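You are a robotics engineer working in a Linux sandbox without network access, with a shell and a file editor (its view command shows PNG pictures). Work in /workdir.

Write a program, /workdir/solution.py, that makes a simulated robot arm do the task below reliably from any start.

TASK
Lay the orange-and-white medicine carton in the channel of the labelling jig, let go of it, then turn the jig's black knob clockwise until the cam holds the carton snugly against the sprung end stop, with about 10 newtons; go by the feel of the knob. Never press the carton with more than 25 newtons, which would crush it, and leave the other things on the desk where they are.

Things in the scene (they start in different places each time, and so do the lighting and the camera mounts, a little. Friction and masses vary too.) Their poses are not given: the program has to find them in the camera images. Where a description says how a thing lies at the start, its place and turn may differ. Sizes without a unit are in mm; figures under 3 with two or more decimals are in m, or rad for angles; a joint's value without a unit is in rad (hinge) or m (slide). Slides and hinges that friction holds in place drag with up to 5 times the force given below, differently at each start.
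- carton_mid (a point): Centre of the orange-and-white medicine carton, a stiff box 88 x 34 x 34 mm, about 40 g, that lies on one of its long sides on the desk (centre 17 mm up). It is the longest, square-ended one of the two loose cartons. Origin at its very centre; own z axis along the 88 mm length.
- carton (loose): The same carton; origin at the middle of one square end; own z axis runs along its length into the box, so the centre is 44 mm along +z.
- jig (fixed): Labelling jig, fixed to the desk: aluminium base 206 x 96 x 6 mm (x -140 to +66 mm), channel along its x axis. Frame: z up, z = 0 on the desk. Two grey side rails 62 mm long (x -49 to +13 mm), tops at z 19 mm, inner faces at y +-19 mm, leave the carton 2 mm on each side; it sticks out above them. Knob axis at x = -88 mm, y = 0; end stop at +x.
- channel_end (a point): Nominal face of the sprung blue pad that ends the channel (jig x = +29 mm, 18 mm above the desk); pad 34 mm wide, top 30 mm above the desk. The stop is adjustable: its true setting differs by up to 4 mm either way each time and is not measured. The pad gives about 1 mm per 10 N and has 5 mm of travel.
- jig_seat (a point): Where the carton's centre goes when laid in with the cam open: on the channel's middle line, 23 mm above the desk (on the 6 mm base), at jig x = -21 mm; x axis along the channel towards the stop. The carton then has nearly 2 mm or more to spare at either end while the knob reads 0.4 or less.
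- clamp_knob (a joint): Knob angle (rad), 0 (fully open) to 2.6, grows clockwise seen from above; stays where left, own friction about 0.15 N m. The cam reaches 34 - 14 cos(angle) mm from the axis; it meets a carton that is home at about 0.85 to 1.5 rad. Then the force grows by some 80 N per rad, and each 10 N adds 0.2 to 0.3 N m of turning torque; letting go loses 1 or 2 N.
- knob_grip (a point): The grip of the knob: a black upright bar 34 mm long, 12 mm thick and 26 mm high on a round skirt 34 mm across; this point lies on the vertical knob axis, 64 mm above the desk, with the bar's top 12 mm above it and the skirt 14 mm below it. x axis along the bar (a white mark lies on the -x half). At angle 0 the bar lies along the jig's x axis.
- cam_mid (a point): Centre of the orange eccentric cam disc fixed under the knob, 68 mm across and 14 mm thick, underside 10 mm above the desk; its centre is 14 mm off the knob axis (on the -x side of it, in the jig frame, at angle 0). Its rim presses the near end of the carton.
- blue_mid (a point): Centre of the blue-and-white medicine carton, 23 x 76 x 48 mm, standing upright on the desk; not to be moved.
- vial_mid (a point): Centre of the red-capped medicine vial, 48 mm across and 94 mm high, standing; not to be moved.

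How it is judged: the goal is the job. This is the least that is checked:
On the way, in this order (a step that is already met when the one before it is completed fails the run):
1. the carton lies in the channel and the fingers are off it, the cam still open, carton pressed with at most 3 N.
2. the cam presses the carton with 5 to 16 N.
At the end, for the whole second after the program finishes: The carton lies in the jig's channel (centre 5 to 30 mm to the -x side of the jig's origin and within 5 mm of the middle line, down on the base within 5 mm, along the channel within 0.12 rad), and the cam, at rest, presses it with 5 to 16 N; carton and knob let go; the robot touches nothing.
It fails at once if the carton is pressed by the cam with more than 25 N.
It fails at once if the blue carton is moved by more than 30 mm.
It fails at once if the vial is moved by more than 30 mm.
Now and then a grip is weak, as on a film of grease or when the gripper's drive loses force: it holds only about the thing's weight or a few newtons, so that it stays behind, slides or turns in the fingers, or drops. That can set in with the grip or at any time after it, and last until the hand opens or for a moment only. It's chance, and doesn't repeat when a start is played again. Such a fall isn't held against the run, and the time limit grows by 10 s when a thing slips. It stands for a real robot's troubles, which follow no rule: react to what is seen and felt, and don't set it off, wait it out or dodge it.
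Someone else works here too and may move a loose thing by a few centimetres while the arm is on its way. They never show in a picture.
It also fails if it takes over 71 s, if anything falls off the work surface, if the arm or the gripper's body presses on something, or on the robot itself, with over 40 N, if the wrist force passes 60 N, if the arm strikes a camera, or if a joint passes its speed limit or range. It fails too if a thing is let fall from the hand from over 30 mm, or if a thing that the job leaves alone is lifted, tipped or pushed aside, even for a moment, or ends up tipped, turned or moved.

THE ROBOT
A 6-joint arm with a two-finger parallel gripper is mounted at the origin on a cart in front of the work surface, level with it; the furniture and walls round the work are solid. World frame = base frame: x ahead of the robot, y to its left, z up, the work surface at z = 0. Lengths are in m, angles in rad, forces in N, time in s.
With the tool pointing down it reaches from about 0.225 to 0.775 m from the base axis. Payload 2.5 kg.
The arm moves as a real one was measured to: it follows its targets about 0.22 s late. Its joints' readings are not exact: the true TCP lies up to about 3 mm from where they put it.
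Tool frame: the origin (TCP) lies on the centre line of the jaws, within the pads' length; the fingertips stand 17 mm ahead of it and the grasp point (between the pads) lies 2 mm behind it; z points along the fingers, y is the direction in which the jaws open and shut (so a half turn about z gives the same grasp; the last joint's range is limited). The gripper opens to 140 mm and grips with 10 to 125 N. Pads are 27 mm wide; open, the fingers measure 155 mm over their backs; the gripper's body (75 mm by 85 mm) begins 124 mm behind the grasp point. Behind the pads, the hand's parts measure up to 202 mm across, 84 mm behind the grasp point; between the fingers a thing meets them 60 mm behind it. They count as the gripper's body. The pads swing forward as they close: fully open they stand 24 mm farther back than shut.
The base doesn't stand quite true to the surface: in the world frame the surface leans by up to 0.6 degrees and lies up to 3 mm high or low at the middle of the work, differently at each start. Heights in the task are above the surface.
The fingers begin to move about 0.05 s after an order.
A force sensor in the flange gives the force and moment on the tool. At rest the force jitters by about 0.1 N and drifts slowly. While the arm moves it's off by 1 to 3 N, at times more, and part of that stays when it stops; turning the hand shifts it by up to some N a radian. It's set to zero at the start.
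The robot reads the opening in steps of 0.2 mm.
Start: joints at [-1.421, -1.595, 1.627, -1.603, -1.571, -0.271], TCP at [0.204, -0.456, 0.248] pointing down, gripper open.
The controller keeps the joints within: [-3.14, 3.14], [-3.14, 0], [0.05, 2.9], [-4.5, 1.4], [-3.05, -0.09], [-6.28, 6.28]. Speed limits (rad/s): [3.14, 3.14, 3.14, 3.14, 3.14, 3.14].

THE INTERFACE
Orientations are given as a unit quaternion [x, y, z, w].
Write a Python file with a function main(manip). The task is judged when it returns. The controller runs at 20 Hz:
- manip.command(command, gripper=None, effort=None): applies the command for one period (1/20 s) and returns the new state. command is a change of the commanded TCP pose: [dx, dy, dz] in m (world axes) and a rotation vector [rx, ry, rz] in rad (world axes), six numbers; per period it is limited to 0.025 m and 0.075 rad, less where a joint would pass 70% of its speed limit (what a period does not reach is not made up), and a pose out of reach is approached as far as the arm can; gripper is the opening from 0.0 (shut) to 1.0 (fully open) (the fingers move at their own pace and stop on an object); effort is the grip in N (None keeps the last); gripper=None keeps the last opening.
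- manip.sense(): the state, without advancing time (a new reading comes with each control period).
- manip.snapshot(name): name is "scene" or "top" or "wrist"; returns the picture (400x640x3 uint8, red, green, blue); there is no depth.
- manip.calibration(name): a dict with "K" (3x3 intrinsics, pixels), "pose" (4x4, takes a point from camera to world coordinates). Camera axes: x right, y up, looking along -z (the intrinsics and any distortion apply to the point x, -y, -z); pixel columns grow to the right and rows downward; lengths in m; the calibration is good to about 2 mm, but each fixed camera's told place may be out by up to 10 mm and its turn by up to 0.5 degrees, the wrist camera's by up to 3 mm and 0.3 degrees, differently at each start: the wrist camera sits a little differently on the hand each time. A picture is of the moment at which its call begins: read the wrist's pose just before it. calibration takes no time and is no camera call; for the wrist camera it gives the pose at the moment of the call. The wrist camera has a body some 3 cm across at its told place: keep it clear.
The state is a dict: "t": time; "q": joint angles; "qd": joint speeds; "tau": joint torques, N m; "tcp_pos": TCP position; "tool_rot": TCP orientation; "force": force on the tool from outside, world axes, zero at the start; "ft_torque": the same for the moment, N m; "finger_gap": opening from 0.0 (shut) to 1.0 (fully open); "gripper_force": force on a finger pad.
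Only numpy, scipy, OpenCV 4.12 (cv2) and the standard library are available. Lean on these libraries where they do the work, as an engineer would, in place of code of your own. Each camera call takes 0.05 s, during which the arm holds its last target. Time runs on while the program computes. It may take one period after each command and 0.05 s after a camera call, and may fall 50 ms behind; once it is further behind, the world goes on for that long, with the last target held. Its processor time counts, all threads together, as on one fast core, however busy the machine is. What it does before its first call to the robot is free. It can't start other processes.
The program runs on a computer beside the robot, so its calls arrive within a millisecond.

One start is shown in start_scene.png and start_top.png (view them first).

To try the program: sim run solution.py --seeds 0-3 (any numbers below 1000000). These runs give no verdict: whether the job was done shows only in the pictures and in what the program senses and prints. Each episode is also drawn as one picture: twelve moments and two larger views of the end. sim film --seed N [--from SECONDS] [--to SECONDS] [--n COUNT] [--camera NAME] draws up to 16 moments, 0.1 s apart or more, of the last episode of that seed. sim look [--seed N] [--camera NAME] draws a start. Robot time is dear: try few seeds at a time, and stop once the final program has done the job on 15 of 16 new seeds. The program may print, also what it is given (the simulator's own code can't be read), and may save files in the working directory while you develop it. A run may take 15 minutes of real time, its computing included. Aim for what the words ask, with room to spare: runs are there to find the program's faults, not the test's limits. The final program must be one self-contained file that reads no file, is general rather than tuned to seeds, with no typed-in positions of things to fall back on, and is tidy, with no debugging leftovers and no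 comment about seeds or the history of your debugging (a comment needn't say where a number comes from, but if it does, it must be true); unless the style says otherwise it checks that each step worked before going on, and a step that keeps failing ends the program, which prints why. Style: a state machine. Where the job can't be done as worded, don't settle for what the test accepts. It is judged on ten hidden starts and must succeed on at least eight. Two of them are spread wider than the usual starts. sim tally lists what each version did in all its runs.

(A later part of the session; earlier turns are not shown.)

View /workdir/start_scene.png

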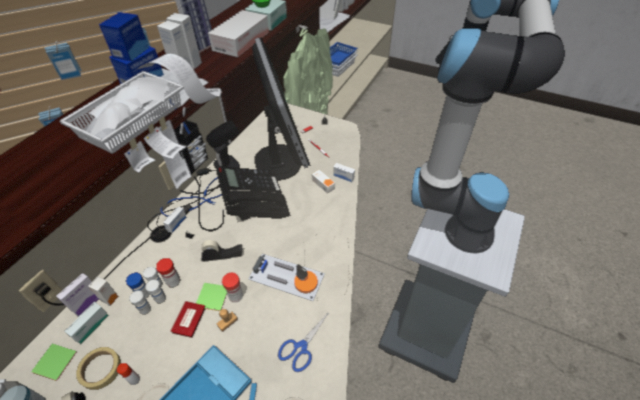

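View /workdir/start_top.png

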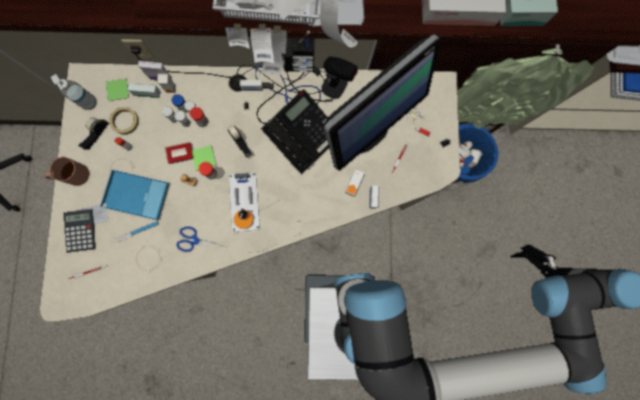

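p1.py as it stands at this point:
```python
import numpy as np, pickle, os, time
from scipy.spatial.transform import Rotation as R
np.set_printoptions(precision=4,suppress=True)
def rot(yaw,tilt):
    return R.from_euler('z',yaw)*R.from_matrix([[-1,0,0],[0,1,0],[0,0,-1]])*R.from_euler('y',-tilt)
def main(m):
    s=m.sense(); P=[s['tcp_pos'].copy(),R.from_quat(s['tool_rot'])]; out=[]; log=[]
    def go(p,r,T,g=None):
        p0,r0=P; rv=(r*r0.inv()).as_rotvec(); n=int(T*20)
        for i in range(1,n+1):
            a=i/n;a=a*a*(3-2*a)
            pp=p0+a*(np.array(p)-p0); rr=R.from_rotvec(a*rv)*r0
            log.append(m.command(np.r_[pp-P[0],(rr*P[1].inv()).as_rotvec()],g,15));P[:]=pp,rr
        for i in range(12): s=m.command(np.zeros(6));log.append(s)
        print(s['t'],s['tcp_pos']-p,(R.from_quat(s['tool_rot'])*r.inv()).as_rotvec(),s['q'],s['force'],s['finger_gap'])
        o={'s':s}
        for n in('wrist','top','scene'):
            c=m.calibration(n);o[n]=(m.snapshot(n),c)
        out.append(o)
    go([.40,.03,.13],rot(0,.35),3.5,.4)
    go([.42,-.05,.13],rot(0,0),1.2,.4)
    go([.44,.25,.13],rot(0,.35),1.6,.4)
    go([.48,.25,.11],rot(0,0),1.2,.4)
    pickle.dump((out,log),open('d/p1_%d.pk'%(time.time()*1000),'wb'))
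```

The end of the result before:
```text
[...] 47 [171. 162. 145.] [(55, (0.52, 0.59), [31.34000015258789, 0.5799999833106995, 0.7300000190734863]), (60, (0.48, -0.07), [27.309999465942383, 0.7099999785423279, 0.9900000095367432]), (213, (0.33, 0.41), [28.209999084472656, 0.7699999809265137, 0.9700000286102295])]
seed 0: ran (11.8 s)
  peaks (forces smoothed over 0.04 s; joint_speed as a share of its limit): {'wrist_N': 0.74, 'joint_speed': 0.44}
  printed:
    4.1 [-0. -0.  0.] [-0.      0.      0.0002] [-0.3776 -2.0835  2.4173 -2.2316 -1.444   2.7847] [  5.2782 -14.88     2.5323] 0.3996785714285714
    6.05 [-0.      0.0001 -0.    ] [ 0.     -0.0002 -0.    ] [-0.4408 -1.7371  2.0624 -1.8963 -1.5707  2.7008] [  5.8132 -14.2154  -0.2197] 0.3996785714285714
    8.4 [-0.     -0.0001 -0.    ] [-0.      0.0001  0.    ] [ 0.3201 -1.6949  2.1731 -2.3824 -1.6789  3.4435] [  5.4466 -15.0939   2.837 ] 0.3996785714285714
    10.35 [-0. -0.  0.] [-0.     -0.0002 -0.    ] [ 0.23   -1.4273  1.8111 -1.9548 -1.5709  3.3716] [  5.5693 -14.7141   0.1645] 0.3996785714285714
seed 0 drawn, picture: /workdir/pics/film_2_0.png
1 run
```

```bash
cd /workdir; python3 -c "
import cv2,numpy as np,pickle,glob
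o,_=pickle.load(open(glob.glob('d/p1*')[0],'rb'))
I=[cv2.resize(x['wrist'][0][:,:,::-1],None,fx=1.5,fy=1.5,interpolation=cv2.INTER_CUBIC) for x in o]
cv2.imwrite('m.png',np.vstack([np.hstack(I[:2]),np.hstack(I[2:])]))
I=[cv2.resize(x['scene'][0][:300,150:500,::-1],None,fx=2.5,fy=2.5,interpolation=cv2.INTER_CUBIC) for x in o]
cv2.imwrite('m2.png',np.vstack([np.hstack(I[:2]),np.hstack(I[2:])]))"
```

View /workdir/m.png

View /workdir/m2.png

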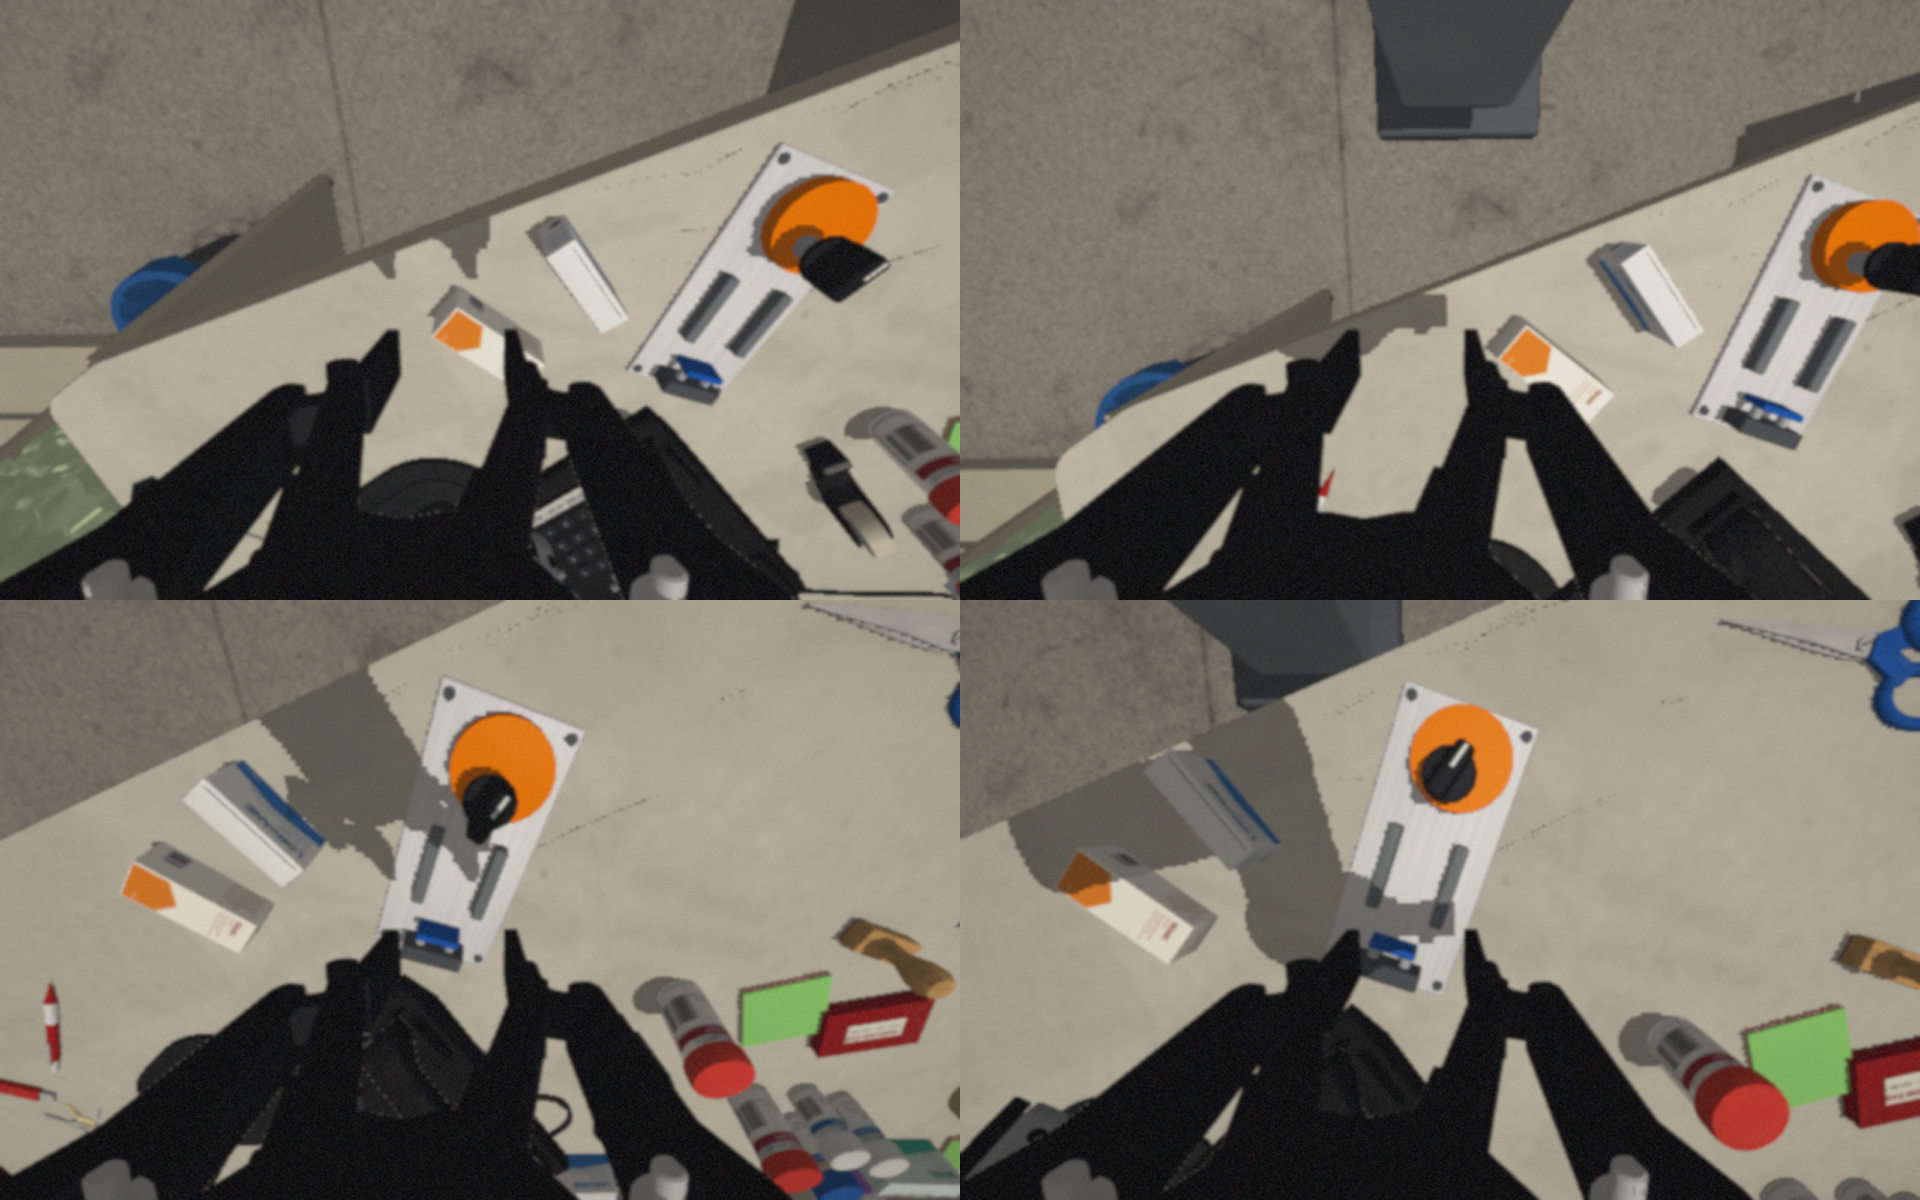

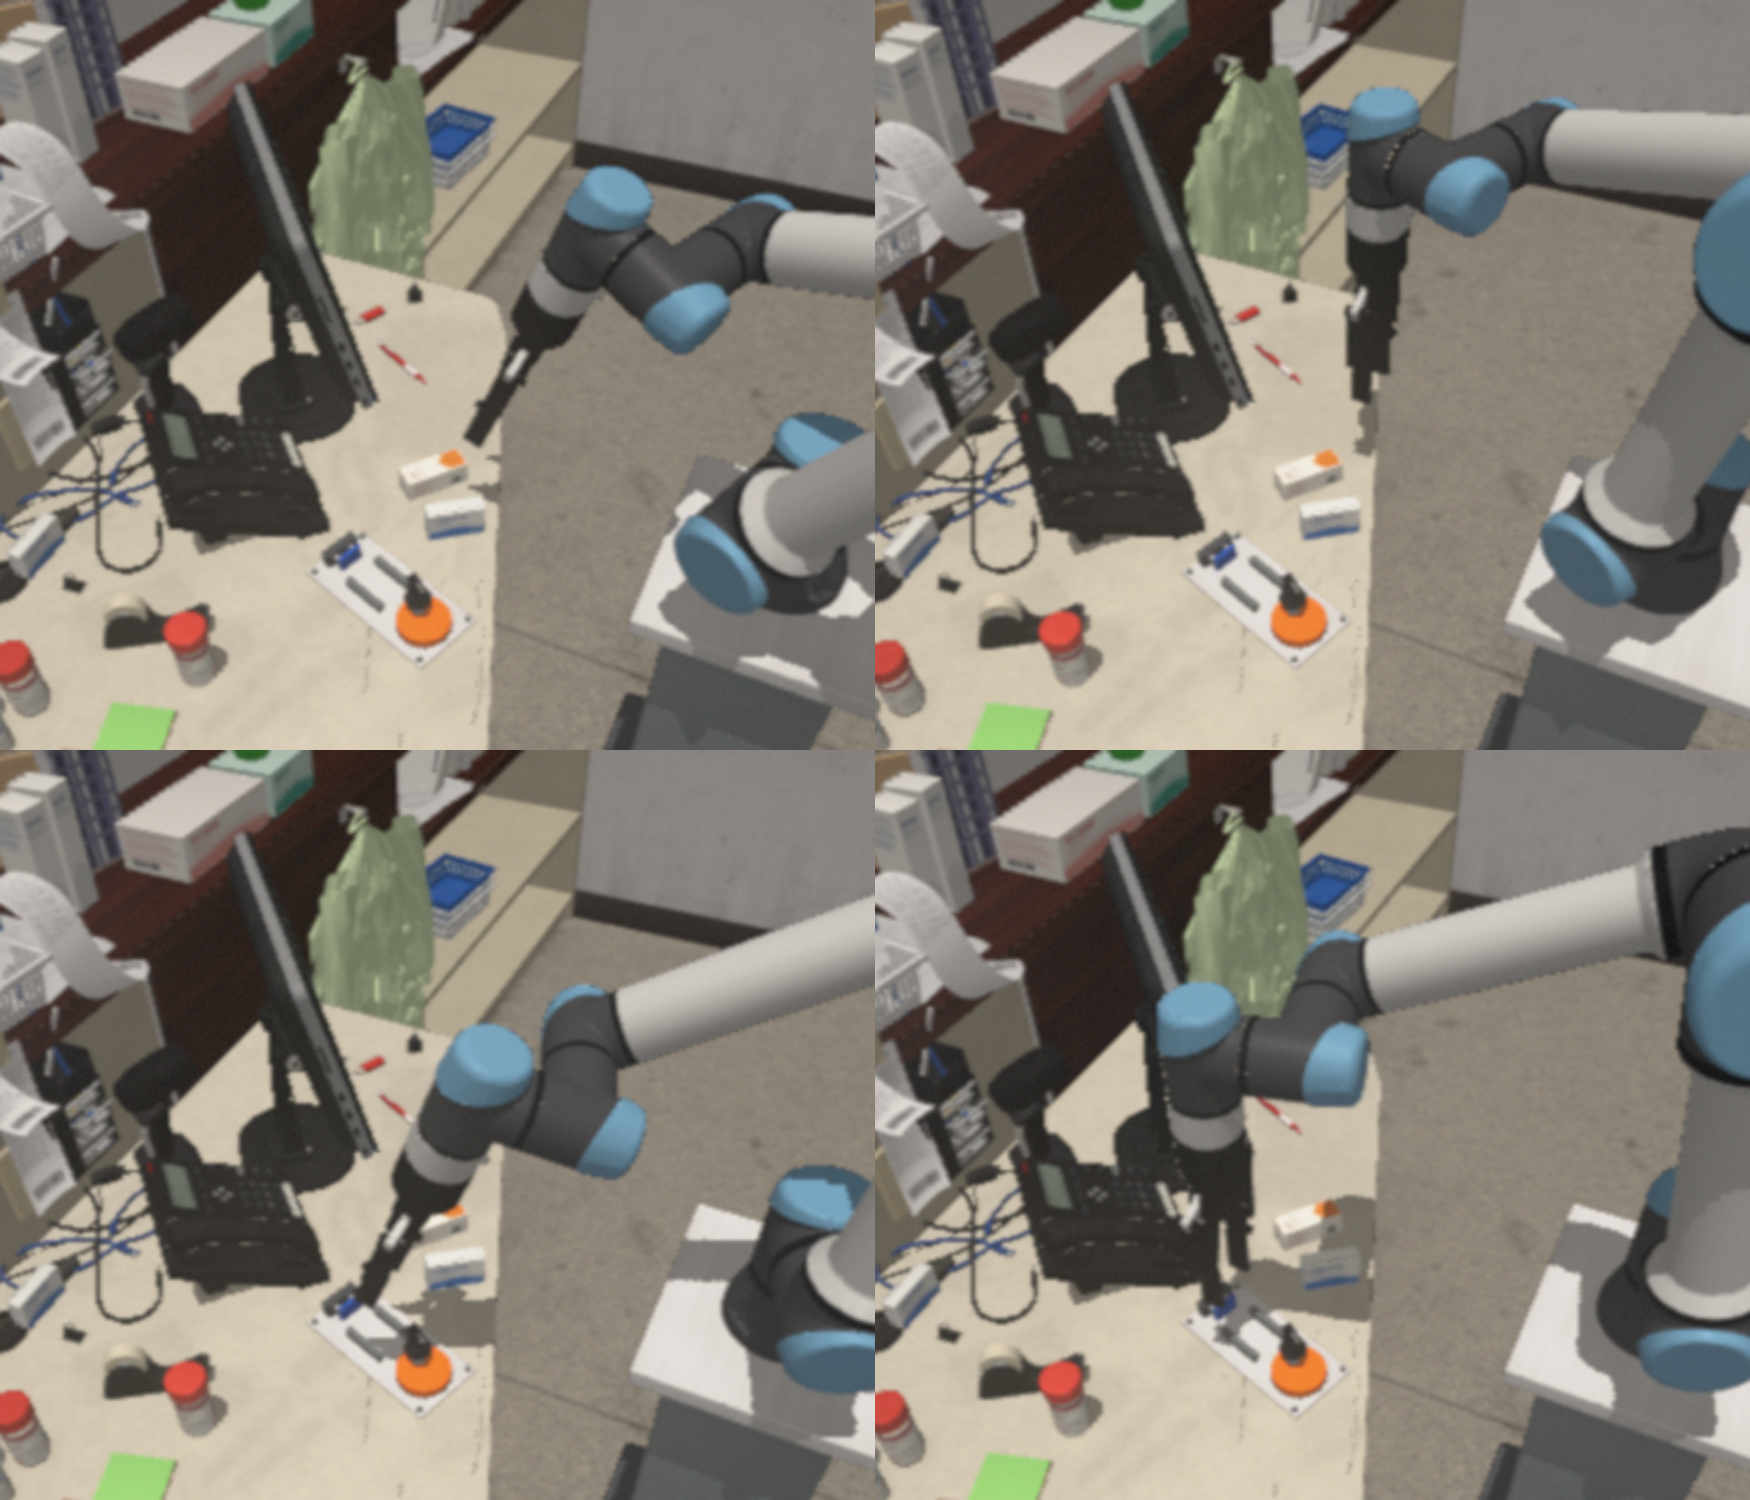

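```bash
cd /workdir; cat > t4.py <<'E'
import cv2,numpy as np,pickle,glob
np.set_printoptions(precision=4,suppress=True,linewidth=200)
o,_=pickle.load(open(glob.glob('d/p1*')[0],'rb'))
def ray(c,u,v):
    K,P=c['K'],c['pose'];d=P[:3,:3]@[(u-K[0,2])/K[0,0],-(v-K[1,2])/K[1,1],-1];return P[:3,3],d/np.linalg.norm(d)
def tri(r):
    A=sum(np.eye(3)-np.outer(d,d) for p,d in r);B=sum((np.eye(3)-np.outer(d,d))@p for p,d in r);x=np.linalg.solve(A,B)
    return x,np.array([np.linalg.norm(np.cross(x-p,d)) for p,d in r])
def cen(i,u,v):
    u=(u-960*(i%2))/1.5;v=(v-600*(i//2))/1.5
    g=o[i]['wrist'][0].astype(np.float32).mean(2)
    bh=cv2.morphologyEx(g,cv2.MORPH_BLACKHAT,cv2.getStructuringElement(2,(13,13)))
    for k in range(3):
        Y,X=np.mgrid[:400,:640];w=np.maximum(bh-40,0)*((X-u)**2+(Y-v)**2<30);u,v=(w*X).sum()/w.sum(),(w*Y).sum()/w.sum()
    return ray(o[i]['wrist'][1],u,v)
S=[[(0,784,158),(1,1817,186),(2,449,692),(3,1411,694)],[(0,882,197),(2,571,739),(3,1526,737)],[(0,637,368),(1,1704,410)],[(2,478,958),(3,1437,985)]]
X=[]
for s in S:
    x,r=tri([cen(*a) for a in s]);print(x,r);X.append(x)
X=np.array(X);print(np.linalg.norm(X[:,None]-X,axis=2))
def rect(i,c,yaw,z,w,h,res):
    im,cal=o[i]['wrist'];K,P=cal['K'],cal['pose']
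    a,b=np.meshgrid((np.arange(w)-w/2)*res,-(np.arange(h)-h/2)*res)
    p=np.stack([c[0]+a*np.cos(yaw)-b*np.sin(yaw),c[1]+a*np.sin(yaw)+b*np.cos(yaw),a*0+z],-1)
    q=(p-P[:3,3])@P[:3,:3]
    return cv2.remap(im[:,:,::-1].copy(),np.float32(K[0,2]+K[0,0]*q[...,0]/-q[...,2]),np.float32(K[1,2]+K[1,1]*q[...,1]/q[...,2]),cv2.INTER_CUBIC)
d=X[2]+X[3]-X[0]-X[1];yaw=np.arctan2(d[1],d[0]);print(yaw,X.mean(0))
cv2.imwrite('m.png',np.vstack([np.hstack([rect(i,X.mean(0),yaw,X[:,2].mean(),960,520,.00025) for i in j]) for j in((0,1),(2,3))]))
cv2.imwrite('m2.png',np.hstack([rect(i,[.463,.046],.85,.034,480,480,.00025) for i in range(4)]))
E
python3 t4.py
```

View /workdir/m.png

View /workdir/m2.png

```text
[0.329  0.2478 0.0105] [0.0008 0.0015 0.0012 0.001 ]
[0.3559 0.3259 0.0108] [0.0014 0.0008 0.0007]
[0.5062 0.1848 0.0137] [0.0003 0.0003]
[0.5366 0.2642 0.0124] [0.0001 0.0001]
[[0.     0.0825 0.1881 0.2082]
 [0.0825 0.     0.2062 0.1909]
 [0.1881 0.2062 0.     0.085 ]
 [0.2082 0.1909 0.085  0.    ]]
-0.33546557474980293 [0.4319 0.2557 0.0118]
```

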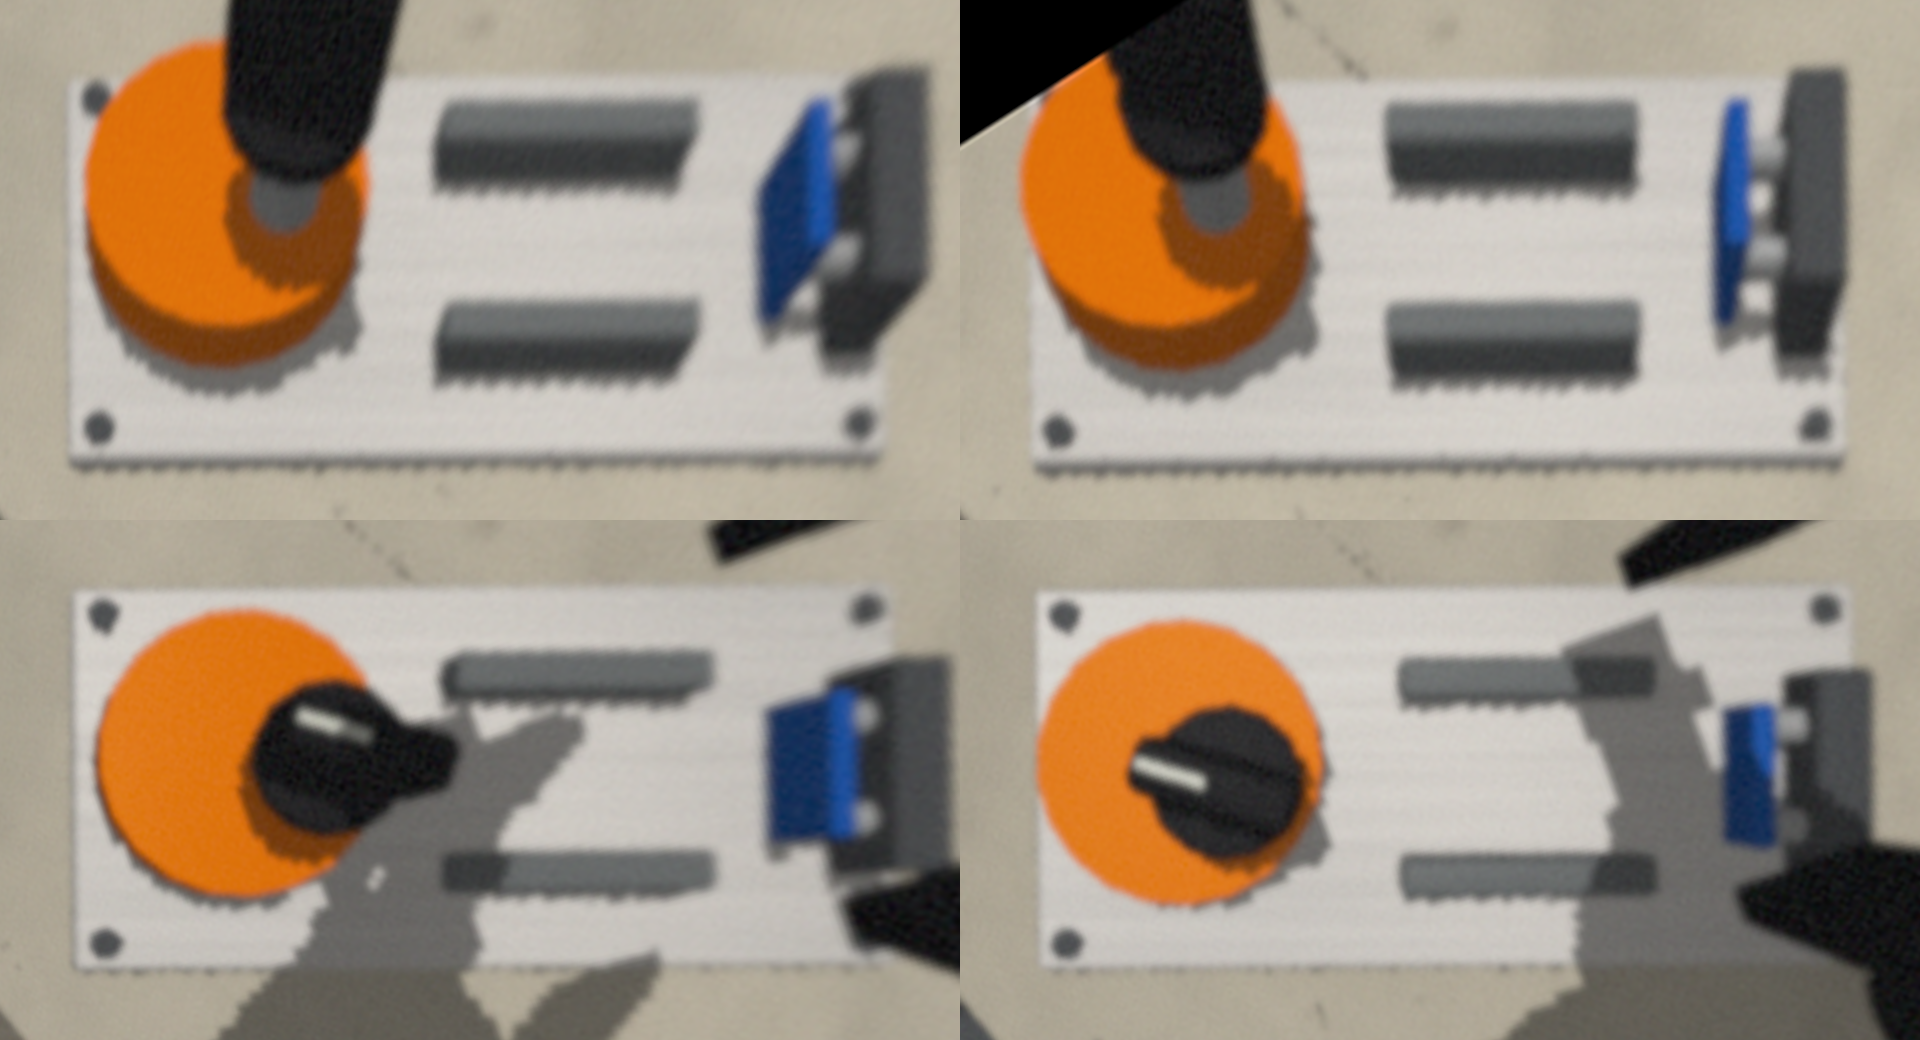

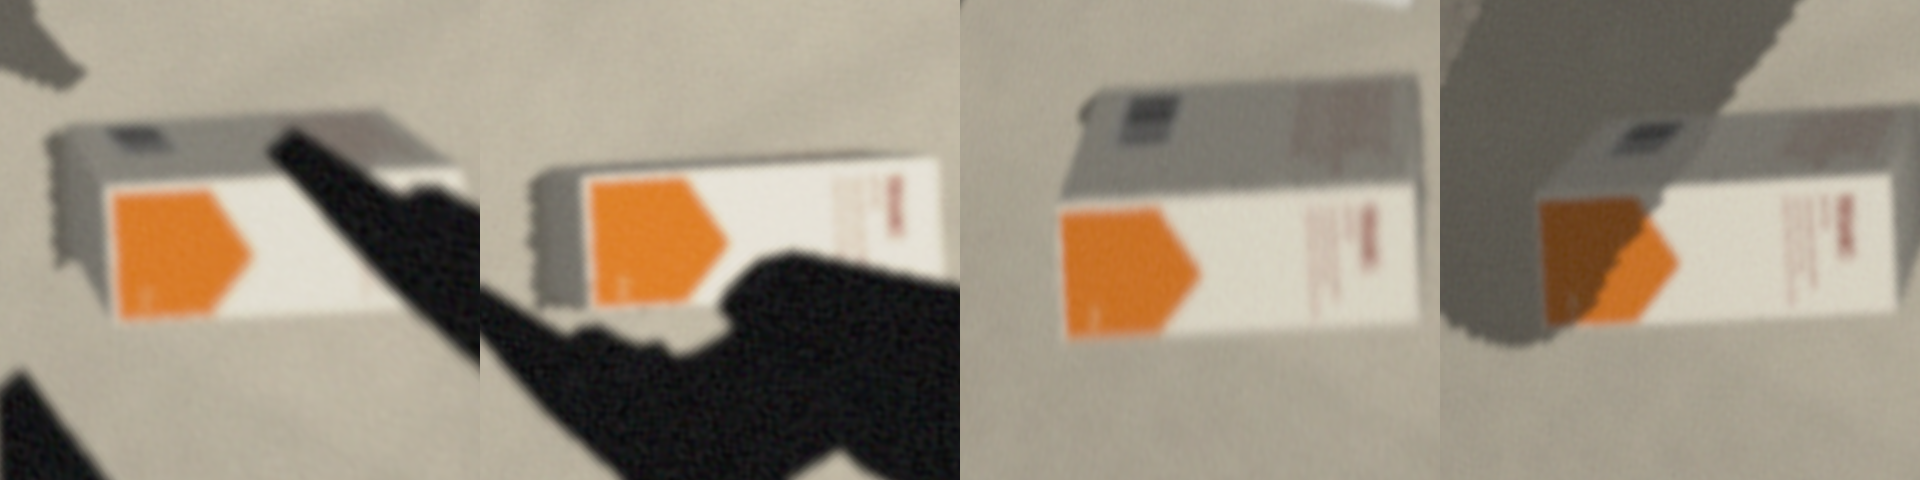

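```bash
cd /workdir; python3 - <<'E'
s=open('p1.py').read()
a=s.index("    go([.40,.03");b=s.index("    pickle.dump")
s=s[:a]+"""    go([.44,-.12,.15],rot(0.5,.85),3.5,1.)
    go([.46,.10,.17],rot(-0.4,.8),2,1.)
    go([.45,-.01,.11],rot(0,.35),1.6,1.)
    go([.45,.30,.12],rot(0,0),1.6,1.)
    go([.45,.30,.12],rot(-1.57,0),1.6,.38)
"""+s[b:].replace('p1_','p2_')
open('p2.py','w').write(s)
E
sim run p2.py --seeds 19; python3 -c "
import cv2,numpy as np,pickle,glob
o,_=pickle.load(open(glob.glob('d/p2*')[0],'rb'))
I=[cv2.resize(x['wrist'][0][:,:,::-1],None,fx=1.5,fy=1.5,interpolation=cv2.INTER_CUBIC) for x in o]
I.append(cv2.resize(o[4]['scene'][0][80:280,150:470,::-1],None,fx=3,fy=3,interpolation=cv2.INTER_CUBIC))
cv2.imwrite('m.png',np.vstack([np.hstack(I[:2]),np.hstack(I[2:4]),np.hstack(I[4:])]))"
```

View /workdir/m.png

```text
seed 19: ran (15.35 s)
  peaks (forces smoothed over 0.04 s; joint_speed as a share of its limit): {'wrist_N': 0.78, 'joint_speed': 0.63}
  printed:
    4.1 [-0. -0.  0.] [-0.0001  0.      0.0001] [-1.2363 -1.9316  2.3985 -1.8522 -0.7363  1.3227] [ 0.2787 -1.4001  0.4201] 0.9997499999999999
    6.85 [-0.     -0.0001 -0.    ] [0.     0.     0.0003] [ 0.2176 -1.8232  2.4857 -2.9316 -1.999   3.6009] [-0.4545 -2.1363  0.5117] 0.9997499999999999
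    9.2 [0. 0. 0.] [-0.     -0.0002 -0.0002] [-0.437  -1.887   2.3678 -2.3712 -1.4252  2.7283] [ 0.3591 -1.4776 -0.1222] 0.9997499999999999
    11.55 [ 0.     -0.0001 -0.    ] [ 0.     -0.0001  0.    ] [ 0.3374 -1.4369  1.7949 -1.9289 -1.5708  3.479 ] [ 0.6886 -1.8633 -0.3682] 0.9997499999999999
    13.9 [0. 0. 0.] [-0.     -0.      0.0007] [ 0.3376 -1.4367  1.7946 -1.9287 -1.5708  5.0486] [-2.1547 -2.1259 -0.6479] 0.3797499999999999
seed 19 drawn, picture: /workdir/pics/film_3_19.png
1 run
```

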